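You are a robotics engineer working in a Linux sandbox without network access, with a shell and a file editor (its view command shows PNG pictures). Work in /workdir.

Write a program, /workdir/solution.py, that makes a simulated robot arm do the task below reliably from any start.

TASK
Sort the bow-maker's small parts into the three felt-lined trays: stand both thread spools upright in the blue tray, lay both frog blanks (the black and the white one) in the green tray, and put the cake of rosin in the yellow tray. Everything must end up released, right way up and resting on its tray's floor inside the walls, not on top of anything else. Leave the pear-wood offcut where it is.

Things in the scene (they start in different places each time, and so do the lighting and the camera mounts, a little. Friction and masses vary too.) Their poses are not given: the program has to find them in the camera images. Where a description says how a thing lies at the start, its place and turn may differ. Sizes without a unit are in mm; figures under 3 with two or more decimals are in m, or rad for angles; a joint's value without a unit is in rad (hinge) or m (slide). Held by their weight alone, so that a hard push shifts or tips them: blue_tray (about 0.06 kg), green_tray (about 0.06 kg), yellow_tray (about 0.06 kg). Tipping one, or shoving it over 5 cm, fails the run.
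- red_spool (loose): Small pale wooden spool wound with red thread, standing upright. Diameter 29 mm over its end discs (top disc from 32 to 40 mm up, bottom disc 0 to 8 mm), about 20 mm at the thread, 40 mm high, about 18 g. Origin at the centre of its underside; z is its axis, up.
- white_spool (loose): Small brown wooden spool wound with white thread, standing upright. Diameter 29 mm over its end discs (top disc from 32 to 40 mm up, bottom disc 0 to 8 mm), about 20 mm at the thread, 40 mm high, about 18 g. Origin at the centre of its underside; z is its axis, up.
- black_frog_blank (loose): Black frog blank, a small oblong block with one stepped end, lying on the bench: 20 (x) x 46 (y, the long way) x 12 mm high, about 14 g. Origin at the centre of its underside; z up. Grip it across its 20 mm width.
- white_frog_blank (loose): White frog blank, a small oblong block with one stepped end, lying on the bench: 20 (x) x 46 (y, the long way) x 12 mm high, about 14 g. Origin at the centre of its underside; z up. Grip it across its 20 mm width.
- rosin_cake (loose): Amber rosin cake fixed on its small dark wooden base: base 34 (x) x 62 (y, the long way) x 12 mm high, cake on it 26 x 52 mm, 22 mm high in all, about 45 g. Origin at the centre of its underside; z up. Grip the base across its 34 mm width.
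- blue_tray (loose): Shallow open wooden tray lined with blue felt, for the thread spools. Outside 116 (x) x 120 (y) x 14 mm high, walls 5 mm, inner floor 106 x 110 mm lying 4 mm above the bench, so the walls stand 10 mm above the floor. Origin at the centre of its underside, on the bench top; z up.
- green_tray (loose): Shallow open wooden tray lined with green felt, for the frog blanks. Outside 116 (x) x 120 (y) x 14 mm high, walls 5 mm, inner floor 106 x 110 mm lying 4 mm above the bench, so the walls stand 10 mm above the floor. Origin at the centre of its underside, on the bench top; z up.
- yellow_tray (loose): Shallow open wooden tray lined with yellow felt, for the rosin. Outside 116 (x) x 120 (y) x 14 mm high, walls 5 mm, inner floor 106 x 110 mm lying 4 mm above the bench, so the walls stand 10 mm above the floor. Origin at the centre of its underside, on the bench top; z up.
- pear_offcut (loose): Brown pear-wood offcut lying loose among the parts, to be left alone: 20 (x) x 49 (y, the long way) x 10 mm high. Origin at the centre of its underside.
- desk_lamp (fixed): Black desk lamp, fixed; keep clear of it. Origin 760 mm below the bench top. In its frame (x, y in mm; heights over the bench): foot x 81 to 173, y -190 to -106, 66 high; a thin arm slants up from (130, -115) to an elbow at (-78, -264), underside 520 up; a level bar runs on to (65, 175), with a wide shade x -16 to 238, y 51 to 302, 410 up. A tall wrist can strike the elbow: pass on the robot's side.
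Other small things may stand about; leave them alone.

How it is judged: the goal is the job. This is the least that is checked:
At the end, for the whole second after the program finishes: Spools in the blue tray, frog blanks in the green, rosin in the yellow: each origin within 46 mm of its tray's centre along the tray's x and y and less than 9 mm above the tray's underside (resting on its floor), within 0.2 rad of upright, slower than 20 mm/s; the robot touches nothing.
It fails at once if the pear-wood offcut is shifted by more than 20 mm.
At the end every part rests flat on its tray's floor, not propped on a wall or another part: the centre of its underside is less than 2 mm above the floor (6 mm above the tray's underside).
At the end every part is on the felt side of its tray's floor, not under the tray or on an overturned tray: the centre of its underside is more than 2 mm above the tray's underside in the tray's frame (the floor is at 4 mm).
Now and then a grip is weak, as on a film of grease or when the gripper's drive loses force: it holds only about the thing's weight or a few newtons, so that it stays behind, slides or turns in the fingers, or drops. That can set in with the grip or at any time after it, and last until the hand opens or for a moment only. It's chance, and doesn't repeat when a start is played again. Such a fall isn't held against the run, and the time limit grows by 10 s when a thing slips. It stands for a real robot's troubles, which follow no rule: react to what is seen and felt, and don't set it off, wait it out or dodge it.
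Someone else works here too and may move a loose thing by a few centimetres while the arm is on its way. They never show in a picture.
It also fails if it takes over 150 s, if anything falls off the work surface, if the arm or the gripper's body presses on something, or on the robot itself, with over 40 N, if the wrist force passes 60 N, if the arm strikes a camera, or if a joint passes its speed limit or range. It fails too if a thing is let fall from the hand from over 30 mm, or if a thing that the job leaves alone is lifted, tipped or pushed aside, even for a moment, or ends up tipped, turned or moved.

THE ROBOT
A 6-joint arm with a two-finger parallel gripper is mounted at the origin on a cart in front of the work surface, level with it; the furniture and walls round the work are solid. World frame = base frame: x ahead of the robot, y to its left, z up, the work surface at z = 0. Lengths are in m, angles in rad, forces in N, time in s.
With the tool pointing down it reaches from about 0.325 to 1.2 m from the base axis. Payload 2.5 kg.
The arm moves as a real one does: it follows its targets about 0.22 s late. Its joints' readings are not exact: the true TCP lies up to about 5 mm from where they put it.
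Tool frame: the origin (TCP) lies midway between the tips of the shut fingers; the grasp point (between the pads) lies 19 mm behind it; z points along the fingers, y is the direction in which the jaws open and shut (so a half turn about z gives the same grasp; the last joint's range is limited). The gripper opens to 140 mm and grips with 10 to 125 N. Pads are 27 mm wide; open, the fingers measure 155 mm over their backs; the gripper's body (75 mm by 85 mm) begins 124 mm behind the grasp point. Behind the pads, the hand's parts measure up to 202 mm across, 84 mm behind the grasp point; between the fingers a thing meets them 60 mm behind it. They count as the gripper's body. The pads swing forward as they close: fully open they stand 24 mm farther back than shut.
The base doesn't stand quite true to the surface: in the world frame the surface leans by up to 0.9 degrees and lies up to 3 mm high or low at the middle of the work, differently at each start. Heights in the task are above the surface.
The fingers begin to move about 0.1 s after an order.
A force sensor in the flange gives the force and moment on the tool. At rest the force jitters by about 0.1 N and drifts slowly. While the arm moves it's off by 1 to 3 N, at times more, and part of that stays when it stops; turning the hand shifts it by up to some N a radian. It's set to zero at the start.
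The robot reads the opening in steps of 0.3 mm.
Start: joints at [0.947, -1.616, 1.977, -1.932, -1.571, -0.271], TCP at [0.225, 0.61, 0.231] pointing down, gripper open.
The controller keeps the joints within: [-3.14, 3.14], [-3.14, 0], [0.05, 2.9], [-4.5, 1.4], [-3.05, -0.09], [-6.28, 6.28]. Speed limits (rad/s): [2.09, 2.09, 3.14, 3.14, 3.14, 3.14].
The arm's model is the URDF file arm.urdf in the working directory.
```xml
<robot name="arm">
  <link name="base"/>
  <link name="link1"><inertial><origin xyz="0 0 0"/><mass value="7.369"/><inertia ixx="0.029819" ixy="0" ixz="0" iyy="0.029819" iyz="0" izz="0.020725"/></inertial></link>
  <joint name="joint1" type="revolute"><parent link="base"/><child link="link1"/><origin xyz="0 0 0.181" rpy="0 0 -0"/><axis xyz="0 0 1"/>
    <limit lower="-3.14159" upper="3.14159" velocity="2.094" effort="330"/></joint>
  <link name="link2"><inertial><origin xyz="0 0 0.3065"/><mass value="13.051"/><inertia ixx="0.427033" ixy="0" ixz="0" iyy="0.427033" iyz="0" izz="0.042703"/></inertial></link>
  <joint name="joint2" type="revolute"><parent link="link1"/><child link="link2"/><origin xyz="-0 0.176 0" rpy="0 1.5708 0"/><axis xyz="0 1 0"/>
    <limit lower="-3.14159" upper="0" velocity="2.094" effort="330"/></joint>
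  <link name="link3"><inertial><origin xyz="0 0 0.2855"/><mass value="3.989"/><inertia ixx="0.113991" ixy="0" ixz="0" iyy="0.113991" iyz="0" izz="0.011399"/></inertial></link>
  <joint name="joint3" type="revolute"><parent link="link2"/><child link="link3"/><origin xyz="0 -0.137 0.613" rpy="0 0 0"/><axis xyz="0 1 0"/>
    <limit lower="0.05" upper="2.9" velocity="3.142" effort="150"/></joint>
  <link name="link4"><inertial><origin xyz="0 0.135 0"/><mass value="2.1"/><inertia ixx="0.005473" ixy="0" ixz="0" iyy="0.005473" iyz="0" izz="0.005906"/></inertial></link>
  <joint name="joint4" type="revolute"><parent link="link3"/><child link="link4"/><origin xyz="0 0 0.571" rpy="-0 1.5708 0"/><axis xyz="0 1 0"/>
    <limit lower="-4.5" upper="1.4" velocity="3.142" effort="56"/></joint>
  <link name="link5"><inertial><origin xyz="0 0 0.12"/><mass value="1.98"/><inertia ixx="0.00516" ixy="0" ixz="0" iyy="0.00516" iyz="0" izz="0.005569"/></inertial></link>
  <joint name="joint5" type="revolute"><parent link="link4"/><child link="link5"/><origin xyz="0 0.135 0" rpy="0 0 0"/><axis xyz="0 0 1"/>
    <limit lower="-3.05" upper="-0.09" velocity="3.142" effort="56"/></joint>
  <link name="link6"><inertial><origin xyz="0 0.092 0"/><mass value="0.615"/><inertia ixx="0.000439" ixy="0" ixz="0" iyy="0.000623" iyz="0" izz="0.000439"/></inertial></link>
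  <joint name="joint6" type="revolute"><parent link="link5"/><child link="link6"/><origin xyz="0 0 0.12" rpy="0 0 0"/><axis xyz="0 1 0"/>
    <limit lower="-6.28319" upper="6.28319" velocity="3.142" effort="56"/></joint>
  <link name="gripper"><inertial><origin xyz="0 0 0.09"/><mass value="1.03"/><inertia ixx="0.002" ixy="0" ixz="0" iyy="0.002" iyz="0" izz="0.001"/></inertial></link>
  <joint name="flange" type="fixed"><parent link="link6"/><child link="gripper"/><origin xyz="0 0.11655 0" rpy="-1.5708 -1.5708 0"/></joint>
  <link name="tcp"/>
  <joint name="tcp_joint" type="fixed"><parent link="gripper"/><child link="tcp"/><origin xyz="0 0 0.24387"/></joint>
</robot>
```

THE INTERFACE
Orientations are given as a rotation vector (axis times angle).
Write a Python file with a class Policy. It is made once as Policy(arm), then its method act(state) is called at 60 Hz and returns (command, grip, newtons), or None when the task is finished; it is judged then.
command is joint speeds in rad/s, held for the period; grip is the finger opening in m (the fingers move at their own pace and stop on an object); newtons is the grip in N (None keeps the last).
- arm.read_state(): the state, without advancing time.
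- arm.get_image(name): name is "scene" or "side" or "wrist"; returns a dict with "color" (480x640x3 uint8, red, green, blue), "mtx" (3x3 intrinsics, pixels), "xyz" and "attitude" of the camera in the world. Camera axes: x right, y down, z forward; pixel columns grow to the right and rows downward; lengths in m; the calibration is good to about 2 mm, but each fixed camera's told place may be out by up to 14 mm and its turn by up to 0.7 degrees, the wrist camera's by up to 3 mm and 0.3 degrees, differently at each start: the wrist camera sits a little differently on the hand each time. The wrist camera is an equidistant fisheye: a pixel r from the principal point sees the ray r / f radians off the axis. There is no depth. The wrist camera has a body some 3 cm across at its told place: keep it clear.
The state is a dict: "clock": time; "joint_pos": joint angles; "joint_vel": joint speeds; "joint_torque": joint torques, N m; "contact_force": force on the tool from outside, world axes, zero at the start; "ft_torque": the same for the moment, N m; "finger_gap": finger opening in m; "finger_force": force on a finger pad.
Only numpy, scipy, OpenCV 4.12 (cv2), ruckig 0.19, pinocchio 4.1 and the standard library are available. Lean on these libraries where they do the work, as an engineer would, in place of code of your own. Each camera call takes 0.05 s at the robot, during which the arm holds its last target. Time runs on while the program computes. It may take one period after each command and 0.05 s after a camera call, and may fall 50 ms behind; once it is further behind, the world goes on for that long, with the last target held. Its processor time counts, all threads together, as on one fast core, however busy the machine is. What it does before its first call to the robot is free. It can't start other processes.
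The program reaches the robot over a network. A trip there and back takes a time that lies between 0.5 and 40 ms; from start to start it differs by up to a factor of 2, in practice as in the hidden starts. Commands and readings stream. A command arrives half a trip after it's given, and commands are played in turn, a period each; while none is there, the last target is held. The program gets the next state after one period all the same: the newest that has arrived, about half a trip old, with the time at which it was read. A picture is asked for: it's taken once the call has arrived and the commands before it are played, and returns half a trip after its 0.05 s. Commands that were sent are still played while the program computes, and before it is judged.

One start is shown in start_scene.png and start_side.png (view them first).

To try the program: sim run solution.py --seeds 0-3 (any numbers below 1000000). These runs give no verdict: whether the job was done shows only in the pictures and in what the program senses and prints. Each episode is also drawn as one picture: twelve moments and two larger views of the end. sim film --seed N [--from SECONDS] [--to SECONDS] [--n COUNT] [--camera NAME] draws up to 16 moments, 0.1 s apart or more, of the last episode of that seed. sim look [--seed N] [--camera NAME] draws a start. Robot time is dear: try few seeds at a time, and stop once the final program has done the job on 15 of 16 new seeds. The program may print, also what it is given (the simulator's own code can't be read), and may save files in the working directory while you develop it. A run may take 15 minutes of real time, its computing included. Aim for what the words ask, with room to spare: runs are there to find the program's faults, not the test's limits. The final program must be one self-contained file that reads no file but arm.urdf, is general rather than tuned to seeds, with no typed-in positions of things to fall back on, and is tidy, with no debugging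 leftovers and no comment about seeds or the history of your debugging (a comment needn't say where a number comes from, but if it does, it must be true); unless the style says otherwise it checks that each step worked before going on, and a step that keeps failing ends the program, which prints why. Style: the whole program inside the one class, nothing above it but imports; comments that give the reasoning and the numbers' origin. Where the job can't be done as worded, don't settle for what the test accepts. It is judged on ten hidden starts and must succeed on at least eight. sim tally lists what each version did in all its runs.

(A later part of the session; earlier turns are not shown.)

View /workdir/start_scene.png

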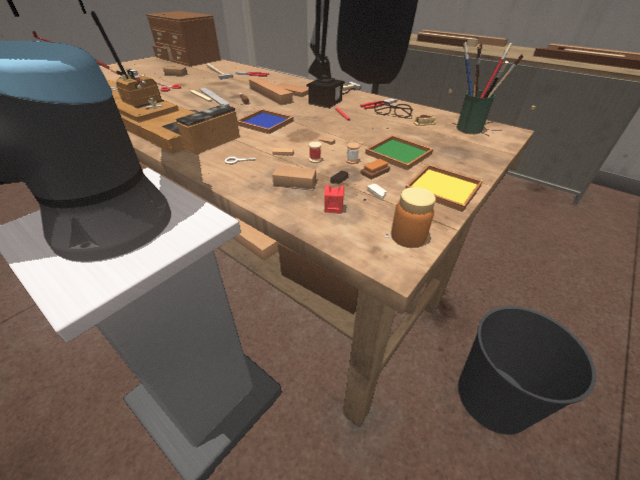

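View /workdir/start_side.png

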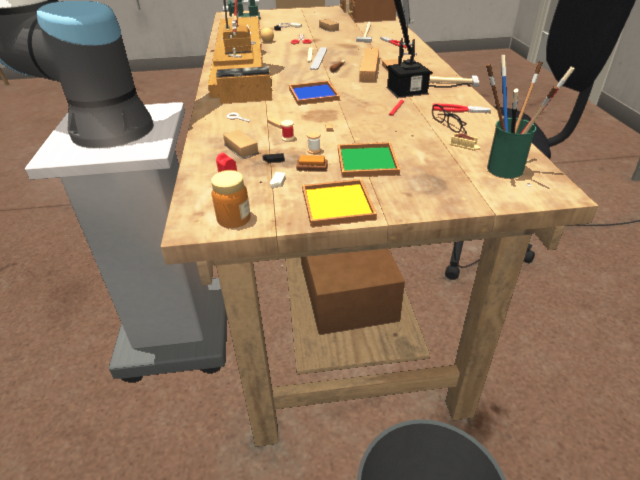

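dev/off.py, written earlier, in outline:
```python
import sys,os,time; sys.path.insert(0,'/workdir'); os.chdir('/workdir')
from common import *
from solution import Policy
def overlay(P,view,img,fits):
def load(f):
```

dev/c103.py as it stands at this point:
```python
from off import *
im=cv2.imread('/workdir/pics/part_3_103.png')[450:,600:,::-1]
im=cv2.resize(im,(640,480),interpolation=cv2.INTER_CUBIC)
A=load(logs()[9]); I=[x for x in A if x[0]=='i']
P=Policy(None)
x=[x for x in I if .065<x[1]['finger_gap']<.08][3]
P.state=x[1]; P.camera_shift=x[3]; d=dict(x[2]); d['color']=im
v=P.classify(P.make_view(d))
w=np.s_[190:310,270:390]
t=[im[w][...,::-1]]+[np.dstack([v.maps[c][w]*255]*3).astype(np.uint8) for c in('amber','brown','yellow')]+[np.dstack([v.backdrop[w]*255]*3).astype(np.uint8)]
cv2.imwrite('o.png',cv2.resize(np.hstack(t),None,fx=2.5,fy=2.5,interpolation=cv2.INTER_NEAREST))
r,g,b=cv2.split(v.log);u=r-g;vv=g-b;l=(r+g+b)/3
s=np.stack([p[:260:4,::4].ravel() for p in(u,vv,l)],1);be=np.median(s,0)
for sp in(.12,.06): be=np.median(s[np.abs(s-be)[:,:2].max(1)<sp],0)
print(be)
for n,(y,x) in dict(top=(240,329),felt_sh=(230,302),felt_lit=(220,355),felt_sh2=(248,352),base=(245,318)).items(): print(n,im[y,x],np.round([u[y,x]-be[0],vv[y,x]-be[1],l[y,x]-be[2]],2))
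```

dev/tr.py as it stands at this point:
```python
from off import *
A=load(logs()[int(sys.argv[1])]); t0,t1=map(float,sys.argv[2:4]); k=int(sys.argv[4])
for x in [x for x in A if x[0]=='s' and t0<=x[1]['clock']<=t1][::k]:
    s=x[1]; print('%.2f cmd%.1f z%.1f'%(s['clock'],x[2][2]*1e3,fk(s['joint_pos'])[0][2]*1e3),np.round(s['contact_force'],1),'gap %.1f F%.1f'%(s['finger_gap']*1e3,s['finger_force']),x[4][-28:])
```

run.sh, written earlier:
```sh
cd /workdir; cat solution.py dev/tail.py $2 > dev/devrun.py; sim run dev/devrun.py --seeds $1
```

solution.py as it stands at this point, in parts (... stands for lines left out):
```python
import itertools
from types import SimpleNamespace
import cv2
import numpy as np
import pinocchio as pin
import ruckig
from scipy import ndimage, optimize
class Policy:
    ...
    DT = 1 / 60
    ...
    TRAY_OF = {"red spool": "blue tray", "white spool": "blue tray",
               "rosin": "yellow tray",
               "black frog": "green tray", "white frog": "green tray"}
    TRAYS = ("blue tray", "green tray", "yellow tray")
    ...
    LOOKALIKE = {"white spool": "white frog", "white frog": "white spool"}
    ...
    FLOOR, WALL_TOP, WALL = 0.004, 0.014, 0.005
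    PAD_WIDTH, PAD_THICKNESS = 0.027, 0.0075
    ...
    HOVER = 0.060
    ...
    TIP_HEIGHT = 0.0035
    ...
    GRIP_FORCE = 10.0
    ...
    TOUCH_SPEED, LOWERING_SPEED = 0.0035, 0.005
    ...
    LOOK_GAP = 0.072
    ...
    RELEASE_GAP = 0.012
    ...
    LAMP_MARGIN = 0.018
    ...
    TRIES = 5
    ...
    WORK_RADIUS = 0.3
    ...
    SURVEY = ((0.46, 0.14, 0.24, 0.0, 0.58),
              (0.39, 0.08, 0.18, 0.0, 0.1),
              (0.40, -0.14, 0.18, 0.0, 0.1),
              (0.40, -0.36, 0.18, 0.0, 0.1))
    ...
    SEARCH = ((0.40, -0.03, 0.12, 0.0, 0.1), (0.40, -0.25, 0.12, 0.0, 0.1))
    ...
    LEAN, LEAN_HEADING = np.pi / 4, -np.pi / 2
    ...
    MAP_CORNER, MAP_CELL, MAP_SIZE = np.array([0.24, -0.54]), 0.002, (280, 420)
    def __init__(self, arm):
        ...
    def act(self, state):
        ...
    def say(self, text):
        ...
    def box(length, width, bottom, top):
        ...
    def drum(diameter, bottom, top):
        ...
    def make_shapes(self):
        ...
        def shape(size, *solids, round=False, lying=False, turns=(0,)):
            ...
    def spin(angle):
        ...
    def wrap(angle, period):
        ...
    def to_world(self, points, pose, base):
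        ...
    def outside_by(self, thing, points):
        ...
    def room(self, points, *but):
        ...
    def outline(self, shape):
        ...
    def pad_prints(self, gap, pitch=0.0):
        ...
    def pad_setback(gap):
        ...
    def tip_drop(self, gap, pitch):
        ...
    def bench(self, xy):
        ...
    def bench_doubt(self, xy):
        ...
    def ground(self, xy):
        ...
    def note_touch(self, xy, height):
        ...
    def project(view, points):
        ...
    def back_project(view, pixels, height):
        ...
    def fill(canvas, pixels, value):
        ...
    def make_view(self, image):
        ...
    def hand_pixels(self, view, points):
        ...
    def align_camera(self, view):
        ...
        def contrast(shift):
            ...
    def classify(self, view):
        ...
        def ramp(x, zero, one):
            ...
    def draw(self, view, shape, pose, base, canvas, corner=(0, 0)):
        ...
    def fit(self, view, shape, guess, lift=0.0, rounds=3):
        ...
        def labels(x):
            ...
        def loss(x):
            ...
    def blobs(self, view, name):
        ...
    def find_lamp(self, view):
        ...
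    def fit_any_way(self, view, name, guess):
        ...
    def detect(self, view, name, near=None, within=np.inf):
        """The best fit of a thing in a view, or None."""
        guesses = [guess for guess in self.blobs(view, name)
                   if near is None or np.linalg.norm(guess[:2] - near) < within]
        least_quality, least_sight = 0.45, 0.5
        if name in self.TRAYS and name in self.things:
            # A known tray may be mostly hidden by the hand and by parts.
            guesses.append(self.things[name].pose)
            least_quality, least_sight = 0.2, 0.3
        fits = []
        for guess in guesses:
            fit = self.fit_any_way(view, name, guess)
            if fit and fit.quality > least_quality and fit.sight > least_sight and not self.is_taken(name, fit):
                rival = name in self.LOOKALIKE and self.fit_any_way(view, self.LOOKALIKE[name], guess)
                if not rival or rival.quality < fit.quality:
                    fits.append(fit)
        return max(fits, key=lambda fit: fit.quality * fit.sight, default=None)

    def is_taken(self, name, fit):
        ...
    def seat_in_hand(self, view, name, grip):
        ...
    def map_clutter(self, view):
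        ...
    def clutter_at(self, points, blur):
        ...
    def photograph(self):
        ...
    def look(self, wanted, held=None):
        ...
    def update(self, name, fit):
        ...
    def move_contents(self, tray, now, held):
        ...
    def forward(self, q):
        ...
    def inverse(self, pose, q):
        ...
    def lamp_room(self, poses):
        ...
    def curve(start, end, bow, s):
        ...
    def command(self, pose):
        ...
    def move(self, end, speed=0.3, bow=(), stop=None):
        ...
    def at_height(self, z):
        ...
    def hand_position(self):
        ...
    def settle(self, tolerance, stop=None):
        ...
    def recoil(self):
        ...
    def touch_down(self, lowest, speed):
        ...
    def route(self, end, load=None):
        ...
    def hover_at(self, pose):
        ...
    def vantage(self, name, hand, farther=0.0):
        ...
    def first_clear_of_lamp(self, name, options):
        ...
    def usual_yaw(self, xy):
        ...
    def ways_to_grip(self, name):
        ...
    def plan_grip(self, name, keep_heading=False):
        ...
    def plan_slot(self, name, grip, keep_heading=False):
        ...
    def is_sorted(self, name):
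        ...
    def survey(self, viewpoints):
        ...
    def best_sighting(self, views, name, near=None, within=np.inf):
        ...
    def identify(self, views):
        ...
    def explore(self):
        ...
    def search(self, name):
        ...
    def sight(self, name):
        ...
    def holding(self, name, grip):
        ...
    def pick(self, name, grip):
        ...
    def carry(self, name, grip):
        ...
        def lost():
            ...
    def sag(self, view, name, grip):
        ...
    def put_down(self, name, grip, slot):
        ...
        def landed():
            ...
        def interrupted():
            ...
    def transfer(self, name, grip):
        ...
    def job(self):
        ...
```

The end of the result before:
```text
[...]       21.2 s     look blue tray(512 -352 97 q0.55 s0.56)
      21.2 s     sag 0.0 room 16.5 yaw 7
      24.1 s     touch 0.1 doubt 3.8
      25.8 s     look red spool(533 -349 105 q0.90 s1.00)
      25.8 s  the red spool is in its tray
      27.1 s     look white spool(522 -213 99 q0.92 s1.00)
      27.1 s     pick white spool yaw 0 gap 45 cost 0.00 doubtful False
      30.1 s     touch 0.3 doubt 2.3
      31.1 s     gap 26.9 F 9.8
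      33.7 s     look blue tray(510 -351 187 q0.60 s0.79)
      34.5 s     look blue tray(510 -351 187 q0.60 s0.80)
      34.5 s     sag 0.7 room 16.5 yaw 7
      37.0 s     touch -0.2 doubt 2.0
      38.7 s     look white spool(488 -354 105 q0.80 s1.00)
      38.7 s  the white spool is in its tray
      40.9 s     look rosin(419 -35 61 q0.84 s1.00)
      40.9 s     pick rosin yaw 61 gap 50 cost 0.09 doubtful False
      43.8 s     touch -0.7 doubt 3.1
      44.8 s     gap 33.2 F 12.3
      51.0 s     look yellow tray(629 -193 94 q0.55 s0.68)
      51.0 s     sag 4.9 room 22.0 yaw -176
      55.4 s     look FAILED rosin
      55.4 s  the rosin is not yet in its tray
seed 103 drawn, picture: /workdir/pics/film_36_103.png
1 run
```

```bash
cd /workdir/dev && cat > c103.py <<'EOF'
from off import *
A=load(logs()[-1]); I=[x for x in A if x[0]=='i']; T=[x for x in A if x[0]=='t']
P=Policy(None); rows=[]
for x in I[-3:]:
    P.state=x[1]; P.camera_shift=x[3]; P.plane=x[4]; im=x[2]['color']; P.things=dict(T[-1][1])
    v=P.classify(P.make_view(x[2]))
    w=np.s_[150:330,230:430]
    t=[im[w][...,::-1]]+[np.dstack([v.maps[c][w]*255]*3).astype(np.uint8) for c in('amber','brown','yellow')]+[np.dstack([v.backdrop[w]*255]*3).astype(np.uint8)]
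    rows.append(np.hstack(t))
    print(x[1]['clock'],x[1]['finger_gap'],x[1]['finger_force'])
    for g in P.blobs(v,'rosin'):
        f=P.fit_any_way(v,'rosin',g); print('  ',g,f and (f.pose,f.quality,f.sight))
cv2.imwrite('dev/o.png',cv2.resize(np.vstack(rows),None,fx=1.8,fy=1.8,interpolation=cv2.INTER_NEAREST))
EOF
python3 c103.py; python3 tr.py -1 44 55.5 0.25
```

View /workdir/dev/o.png

```text
44.7583 0.03322 12.34846293926239
   [ 0.41936451 -0.03313841  1.07121008] (array([ 0.41896286, -0.03456391,  1.062293  ]), np.float32(0.8663395), np.float64(0.8940003514289856))
50.9583 0.03322 12.357184141874313
   [ 0.63771105 -0.19120266  0.09232462] (array([ 0.63658072, -0.19153205,  0.08378967]), np.float32(0.36681205), np.float64(0.95381760597229))
55.3583 0.071574 0.0
   [ 0.62693864 -0.19329877  0.07436705] (array([ 0.62652041, -0.19289408,  0.05617149]), np.float32(0.41844258), np.float64(1.0))
Traceback (most recent call last):
  File "/workdir/dev/tr.py", line 2, in <module>
    A=load(logs()[int(sys.argv[1])]); t0,t1=map(float,sys.argv[2:4]); k=int(sys.argv[4])
                                                                        ~~~^^^^^^^^^^^^^
ValueError: invalid literal for int() with base 10: '0.25'
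```

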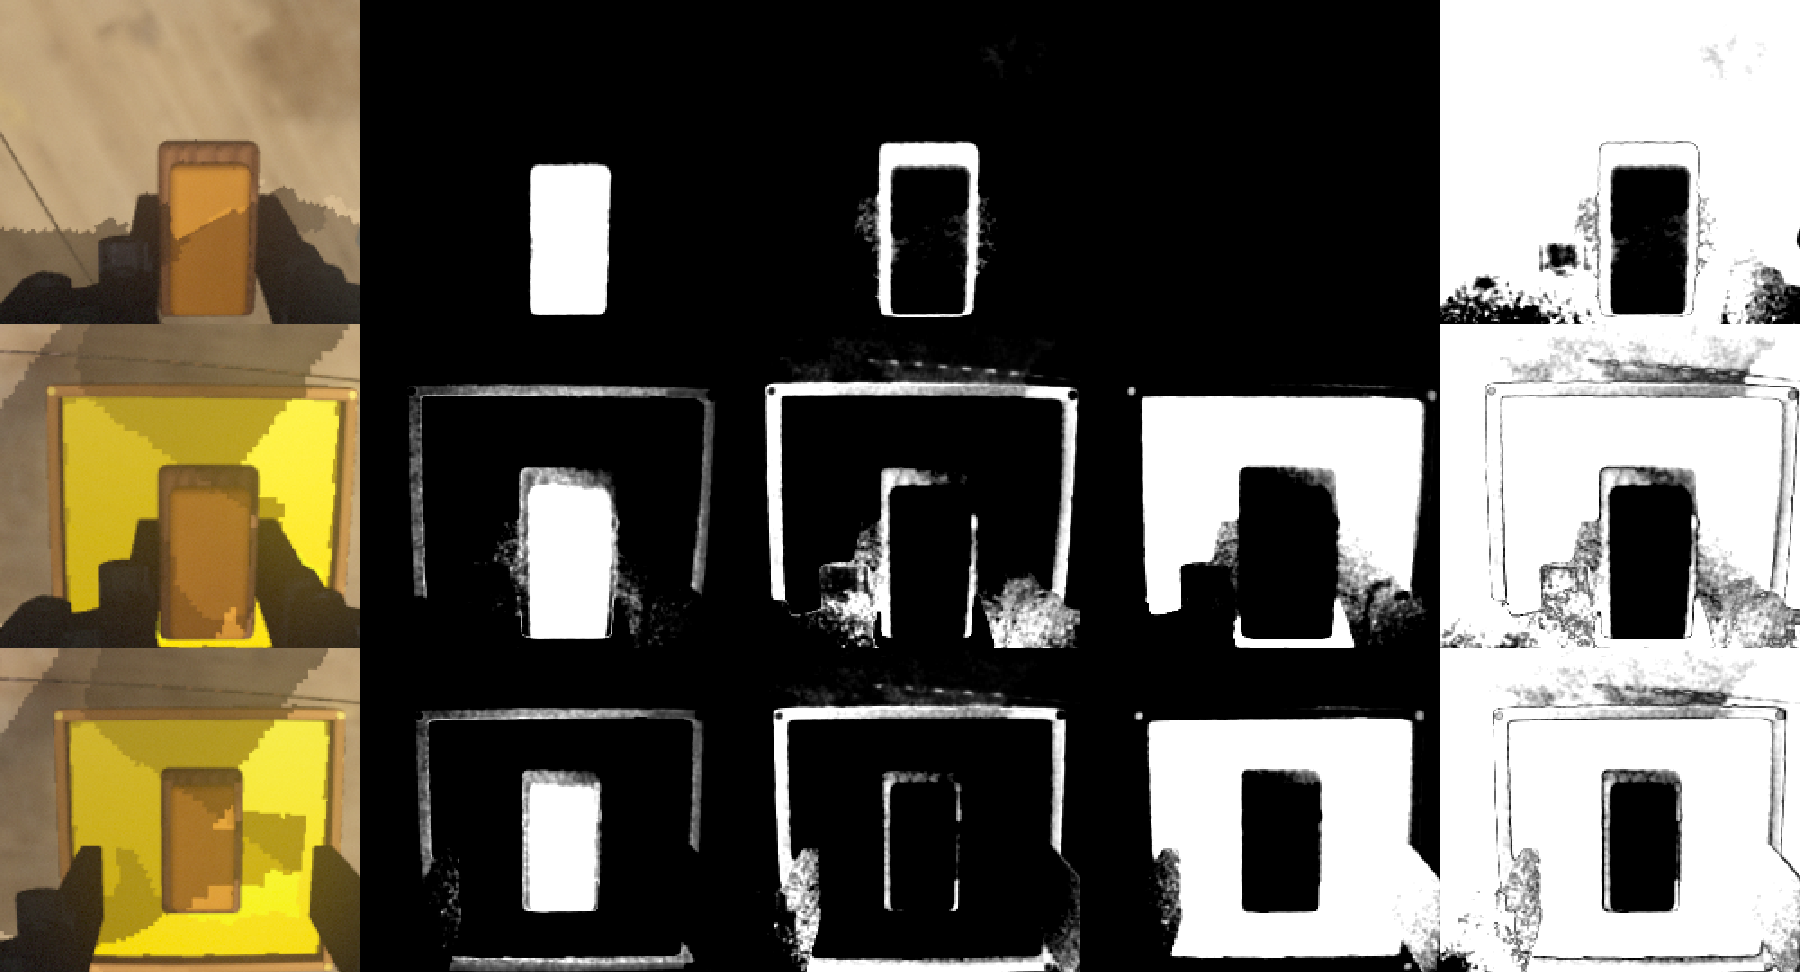

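```bash
cd /workdir && python3 - <<'EOF'
s=open('solution.py').read()
a='''            least_quality, least_sight = 0.2, 0.3
'''
b=a+'''        elif name == "rosin" and name in self.handled:
            # Glare off the yellow felt tints its dark base, and little else is amber.
            least_quality = 0.33
'''
assert s.count(a)==1
open('solution.py','w').write(s.replace(a,b))
EOF
md5sum solution.py; sim run solution.py --seeds 104-107
```

```text
512d0f833d16168cea2f01c073202e64  solution.py
seed 104: ran (83.43 s, 1.28 s of it while the program computed)
  peaks (forces smoothed over 0.04 s; joint_speed as a share of its limit): {'wrist_N': 17.77, 'joint_speed': 0.53}
  printed:
      24.3 s  the red spool is in its tray
      41.6 s  the white spool is in its tray
      58.0 s  the rosin is in its tray
      70.4 s  the black frog is in its tray
      82.0 s  the white frog is in its tray
      82.0 s  all five parts are in their trays
seed 105: ran (85.15 s, 1.18 s of it while the program computed)
  peaks (forces smoothed over 0.04 s; joint_speed as a share of its limit): {'wrist_N': 21.13, 'joint_speed': 0.55}; upsets: ['red_spool was moved 29 mm at 4.0 s']
  printed:
      28.3 s  the red spool is in its tray
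      43.5 s  the white spool is in its tray
      56.4 s  the rosin is in its tray
      68.1 s  the black frog is in its tray
      83.7 s  the white frog is in its tray
      83.7 s  all five parts are in their trays
seed 106: ran (100.37 s, 4.09 s of it while the program computed)
  peaks (forces smoothed over 0.04 s; joint_speed as a share of its limit): {'wrist_N': 21.24, 'joint_speed': 0.54}
  printed:
      23.5 s  the red spool is in its tray
      36.1 s  the white spool is not yet in its tray
      53.0 s  the rosin is in its tray
      68.7 s  the black frog is in its tray
      81.8 s  the white frog is in its tray
      85.8 s  searching for the white spool
      93.1 s  searching for the white spool
      98.6 s  giving up: no steady sight of the white spool
seed 107: ran (93.47 s, 1.38 s of it while the program computed)
  peaks (forces smoothed over 0.04 s; joint_speed as a share of its limit): {'wrist_N': 23.77, 'joint_speed': 0.56}
  printed:
      22.7 s  the red spool is in its tray
      37.4 s  the white spool is in its tray
      51.2 s  the rosin is in its tray
      58.3 s  the black frog slipped from the fingers
      60.0 s  the black frog is not yet in its tray
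      75.7 s  the black frog is in its tray
      91.9 s  the white frog is in its tray
      91.9 s  all five parts are in their trays
seed 104 drawn, picture: /workdir/pics/film_40_104.png
seed 105 drawn, picture: /workdir/pics/film_40_105.png
seed 106 drawn, picture: /workdir/pics/film_40_106.png
seed 107 drawn, picture: /workdir/pics/film_40_107.png
4 run
```

View /workdir/pics/film_40_106.png

View /workdir/pics/film_40_107.png

View /workdir/pics/film_40_104.png

View /workdir/pics/film_40_105.png

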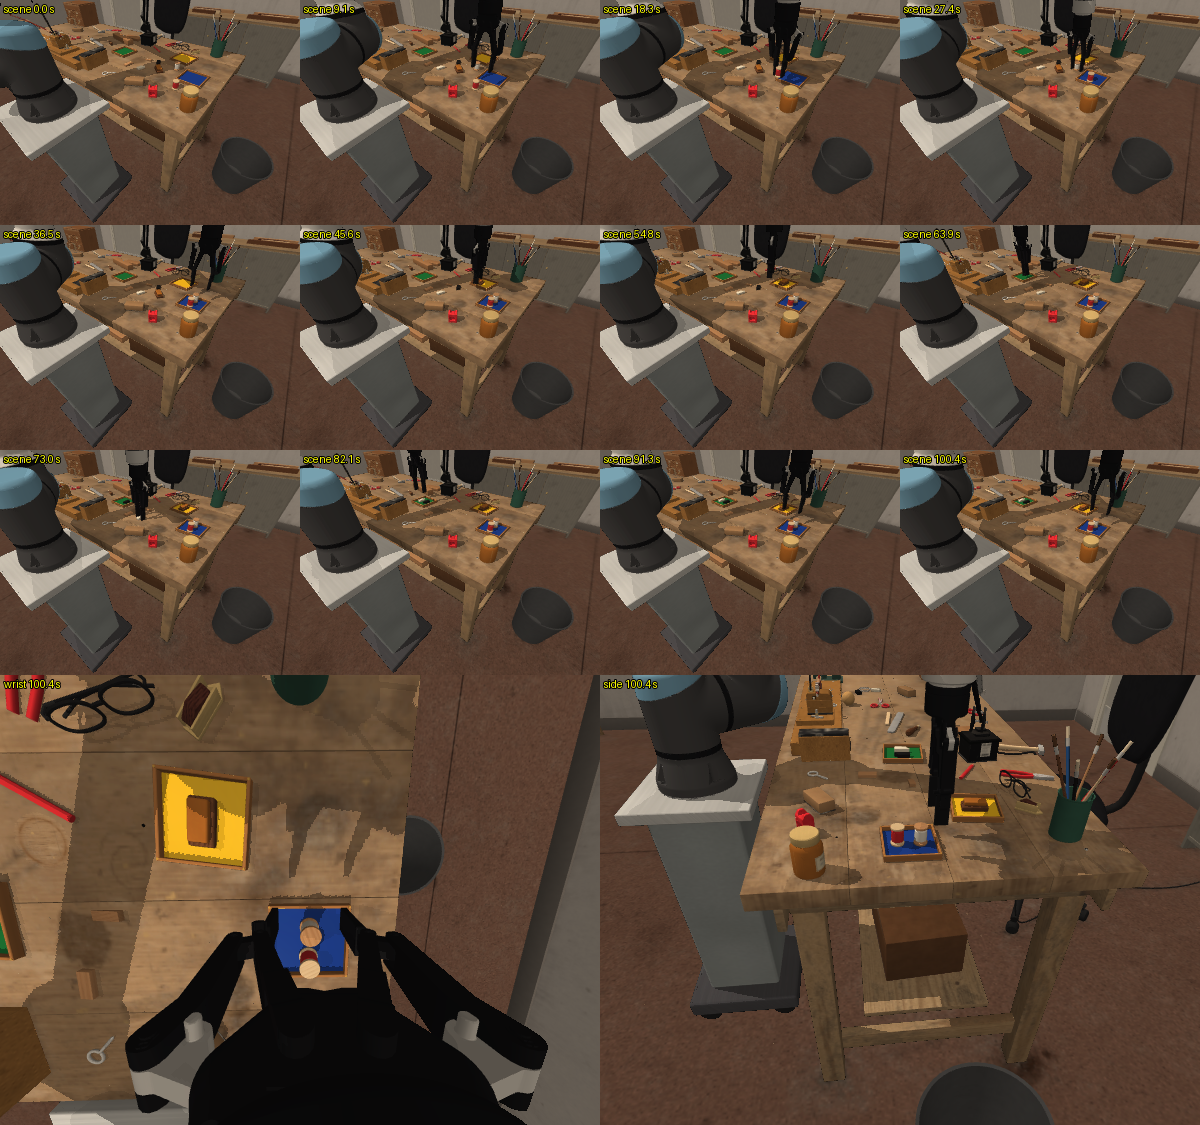

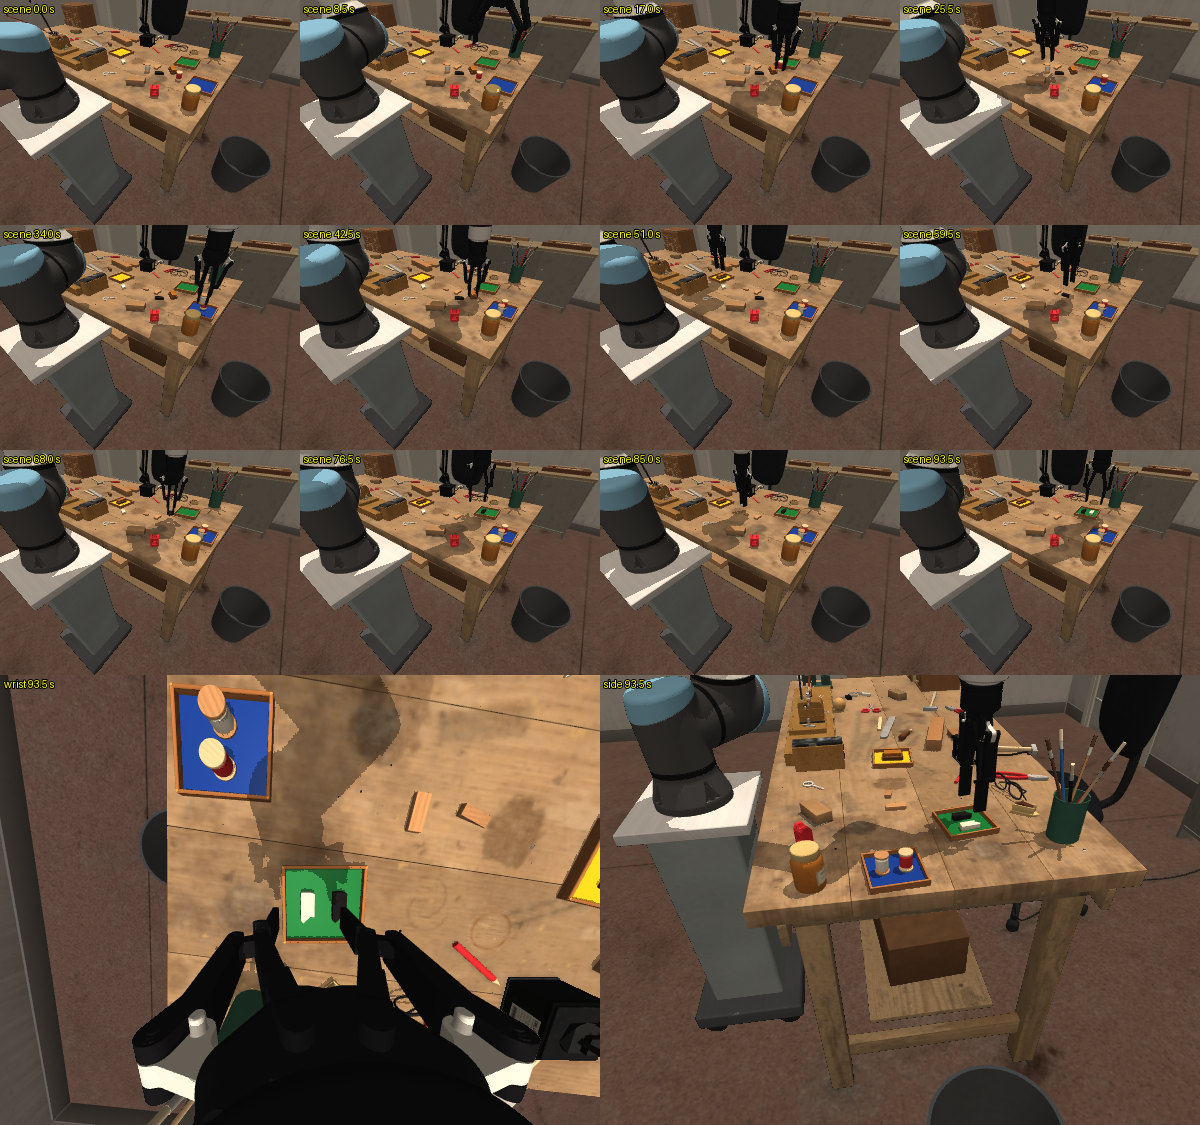

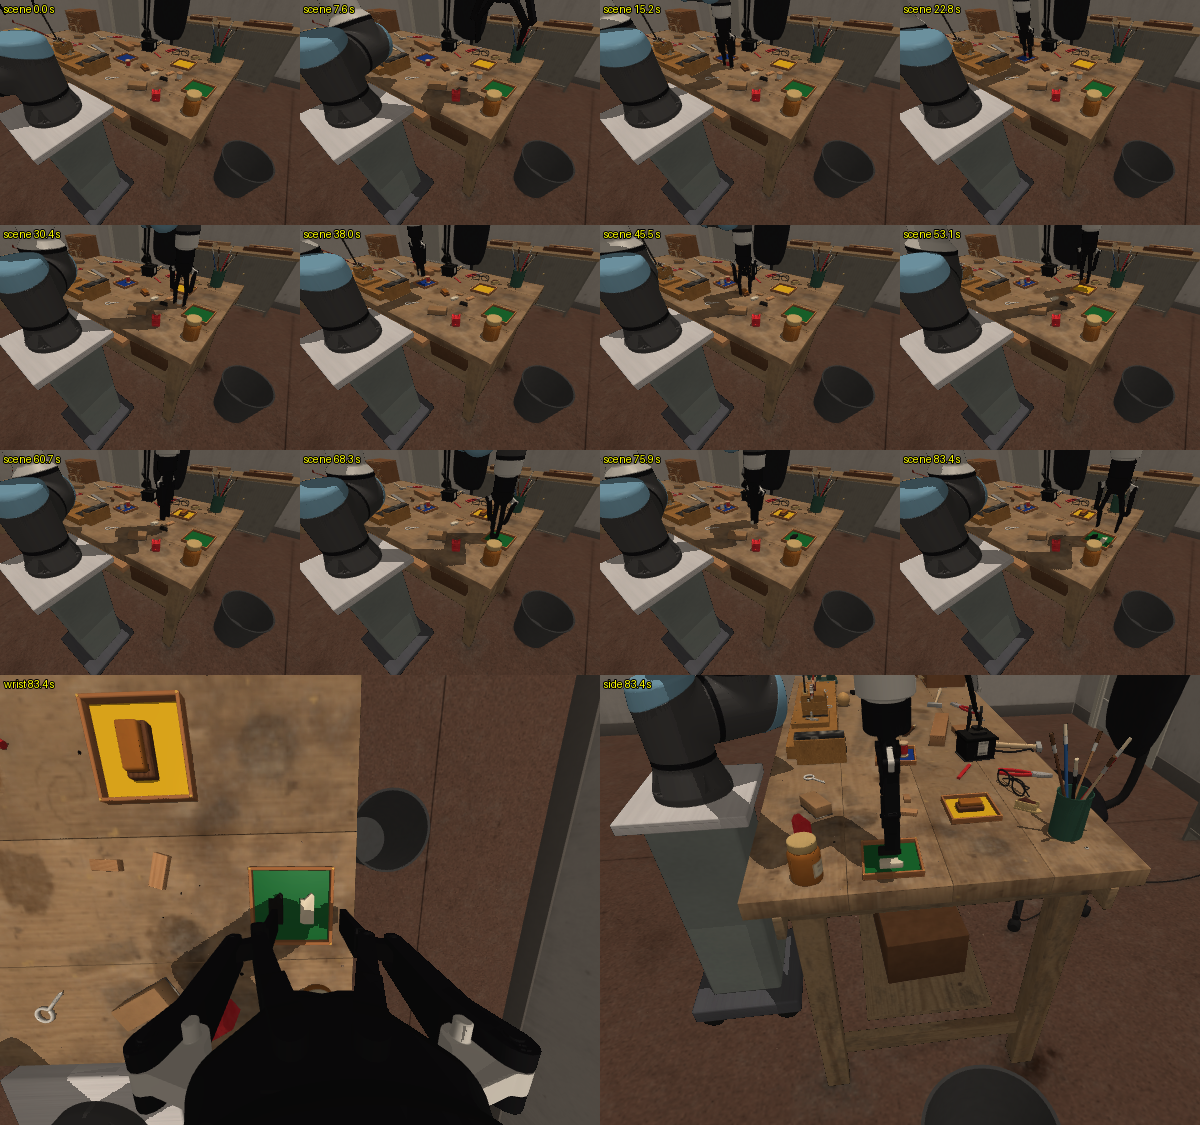

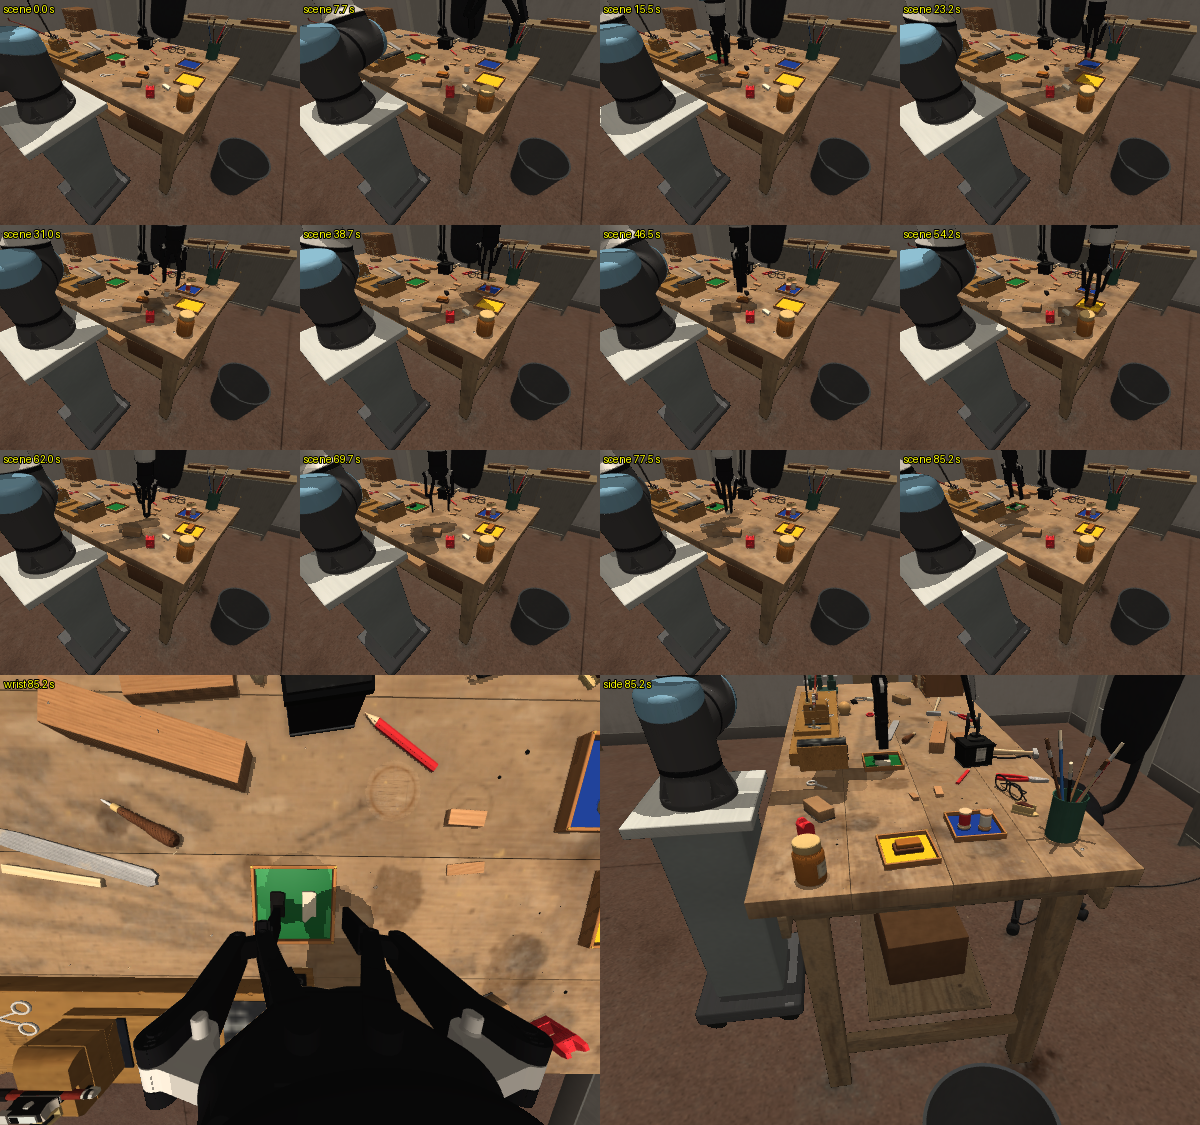

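```bash
cd /workdir && sim film --seed 107 --from 56.6 --to 59.6 --n 12 --camera wrist; sed -i 's/>58/>37/' dev/x_stop.py; sh dev/run.sh 106 dev/x_stop.py
```

```text
picture: /workdir/pics/part_4_107.png
seed 106: ran (38.35 s, 0.92 s of it while the program computed)
  peaks (forces smoothed over 0.04 s; joint_speed as a share of its limit): {'wrist_N': 17.46, 'joint_speed': 0.42}
  printed:
    dev/log/1799223564283.pkl
       7.2 s     cam [-0.2 -0.5  2.2] lamp [591.  -5. 530.] blue tray(501 -339 q0.78) green tray(541 159 q0.93) yellow tray(676 -198 q0.88) red spool(389 -313 q0.95) white spool(544 -229 q0.94) rosin(477 -158 q0.80) black frog(541 -111 q0.97) white frog(437 -72 q0.96)
       9.5 s     look red spool(387 -315 99 q0.80 s1.00)
       9.5 s     pick red spool yaw 0 gap 45 cost 0.00 doubtful False
      15.9 s     touch -3.8 doubt 10.9
      16.9 s     gap 26.3 F 9.7
      19.5 s     look blue tray(501 -340 91 q0.45 s0.56)
      19.5 s     sag 0.1 room 16.5 yaw 1
      22.2 s     touch 0.4 doubt 3.6
      23.9 s     look red spool(522 -339 97 q0.68 s1.00)
      23.9 s  the red spool is in its tray
      25.2 s     look white spool(540 -231 99 q0.80 s1.00)
      25.2 s     pick white spool yaw 0 gap 45 cost 0.00 doubtful False
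      28.0 s     touch 1.2 doubt 2.9
      29.0 s     gap 26.3 F 9.8
      31.6 s     look blue tray(499 -339 180 q0.57 s0.79)
      32.3 s     look blue tray(499 -340 180 q0.57 s0.80)
      32.3 s     sag 1.3 room 16.0 yaw -0
      35.0 s     touch -0.6 doubt 1.6
      36.7 s     look FAILED white spool
      36.7 s  the white spool is not yet in its tray
seed 106 drawn, picture: /workdir/pics/film_41_106.png
1 run
```

View /workdir/pics/part_4_107.png

```bash
cd /workdir/dev && cat > c106.py <<'EOF'
from off import *
A=load(logs()[-1]); I=[x for x in A if x[0]=='i']; T=[x for x in A if x[0]=='t']
P=Policy(None); rows=[]
for x in [I[-5],I[-2],I[-1]]:
    P.state=x[1]; P.camera_shift=x[3]; P.plane=x[4]; im=x[2]['color']; P.things=dict(T[-1][1]); P.handled=['red spool','white spool']
    v=P.classify(P.make_view(x[2]))
    w=np.s_[200:380,230:430]
    t=[im[w][...,::-1]]+[np.dstack([v.maps[c][w]*255]*3).astype(np.uint8) for c in('grey','wood','blue')]+[np.dstack([v.backdrop[w]*255]*3).astype(np.uint8)]
    rows.append(np.hstack(t))
    print(x[1]['clock'],x[1]['finger_gap'],x[1]['finger_force'])
    for g in P.blobs(v,'white spool'):
        f=P.fit_any_way(v,'white spool',g); r=P.fit_any_way(v,'white frog',g); print('  ',g,f and (f.pose,f.quality,f.sight,f.shape.lying), r and r.quality)
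cv2.imwrite('dev/o.png',cv2.resize(np.vstack(rows),None,fx=1.8,fy=1.8,interpolation=cv2.INTER_NEAREST))
EOF
python3 c106.py
```

View /workdir/dev/o.png

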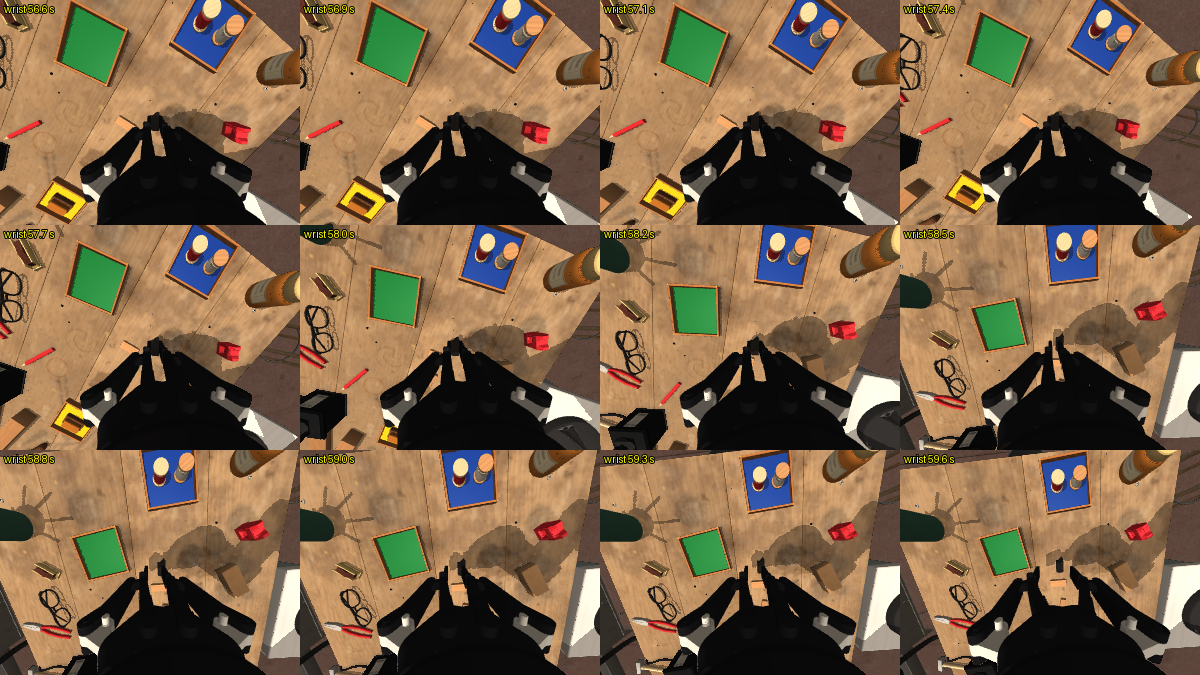

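```text
25.175 0.07187600000000001 0.0
   [ 0.551898   -0.22968279  1.72305149] (array([ 0.54104563, -0.23139796,  1.72305149]), np.float32(0.7614943), np.float64(1.0), False) 0.036833208
   [0.77129233 0.09159546 0.17827909] (array([0.77356495, 0.11580876, 3.01458777]), np.float32(0.0), np.float64(0.05), True) None
32.3167 0.026274000000000002 9.766804391804769
   [ 0.39695176 -0.65174061  0.39339613] None None
   [ 0.44035161 -0.08563606  2.89531124] (array([ 0.43909842, -0.08162338,  3.52427463]), np.float32(0.19220364), np.float64(1.0), True) 0.8135557
   [ 0.47313783 -0.3383196   1.81711358] (array([ 0.45824895, -0.33742795,  1.81711358]), np.float32(0.20017801), np.float64(0.9093766212463379), False) 0.29822528
   [ 0.48258811 -0.28887483  0.02149554] None None
   [ 0.54742914 -0.11665595  1.48517996] (array([ 0.54045313, -0.0690958 ,  1.48517996]), np.float32(0.0), np.float64(1.0), False) 0.010790938
36.7 0.07187600000000001 0.0
   [ 0.42648062 -0.65380949  0.38836828] None None
   [ 0.44292814 -0.08601572  2.91779005] (array([ 0.44055908, -0.08191963,  3.53256043]), np.float32(0.270772), np.float64(0.7881944179534912), True) 0.84061635
   [ 0.50276774 -0.34078285  0.07497076] (array([ 0.47690204, -0.3407497 ,  0.07497076]), np.float32(0.22261786), np.float64(1.0), False) 0.20573997
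   [ 0.52585137 -0.33320212  2.03935805] (array([ 0.49715299, -0.3402063 ,  4.74827372]), np.float32(0.0), np.float64(1.0), True) 0.1546144
```

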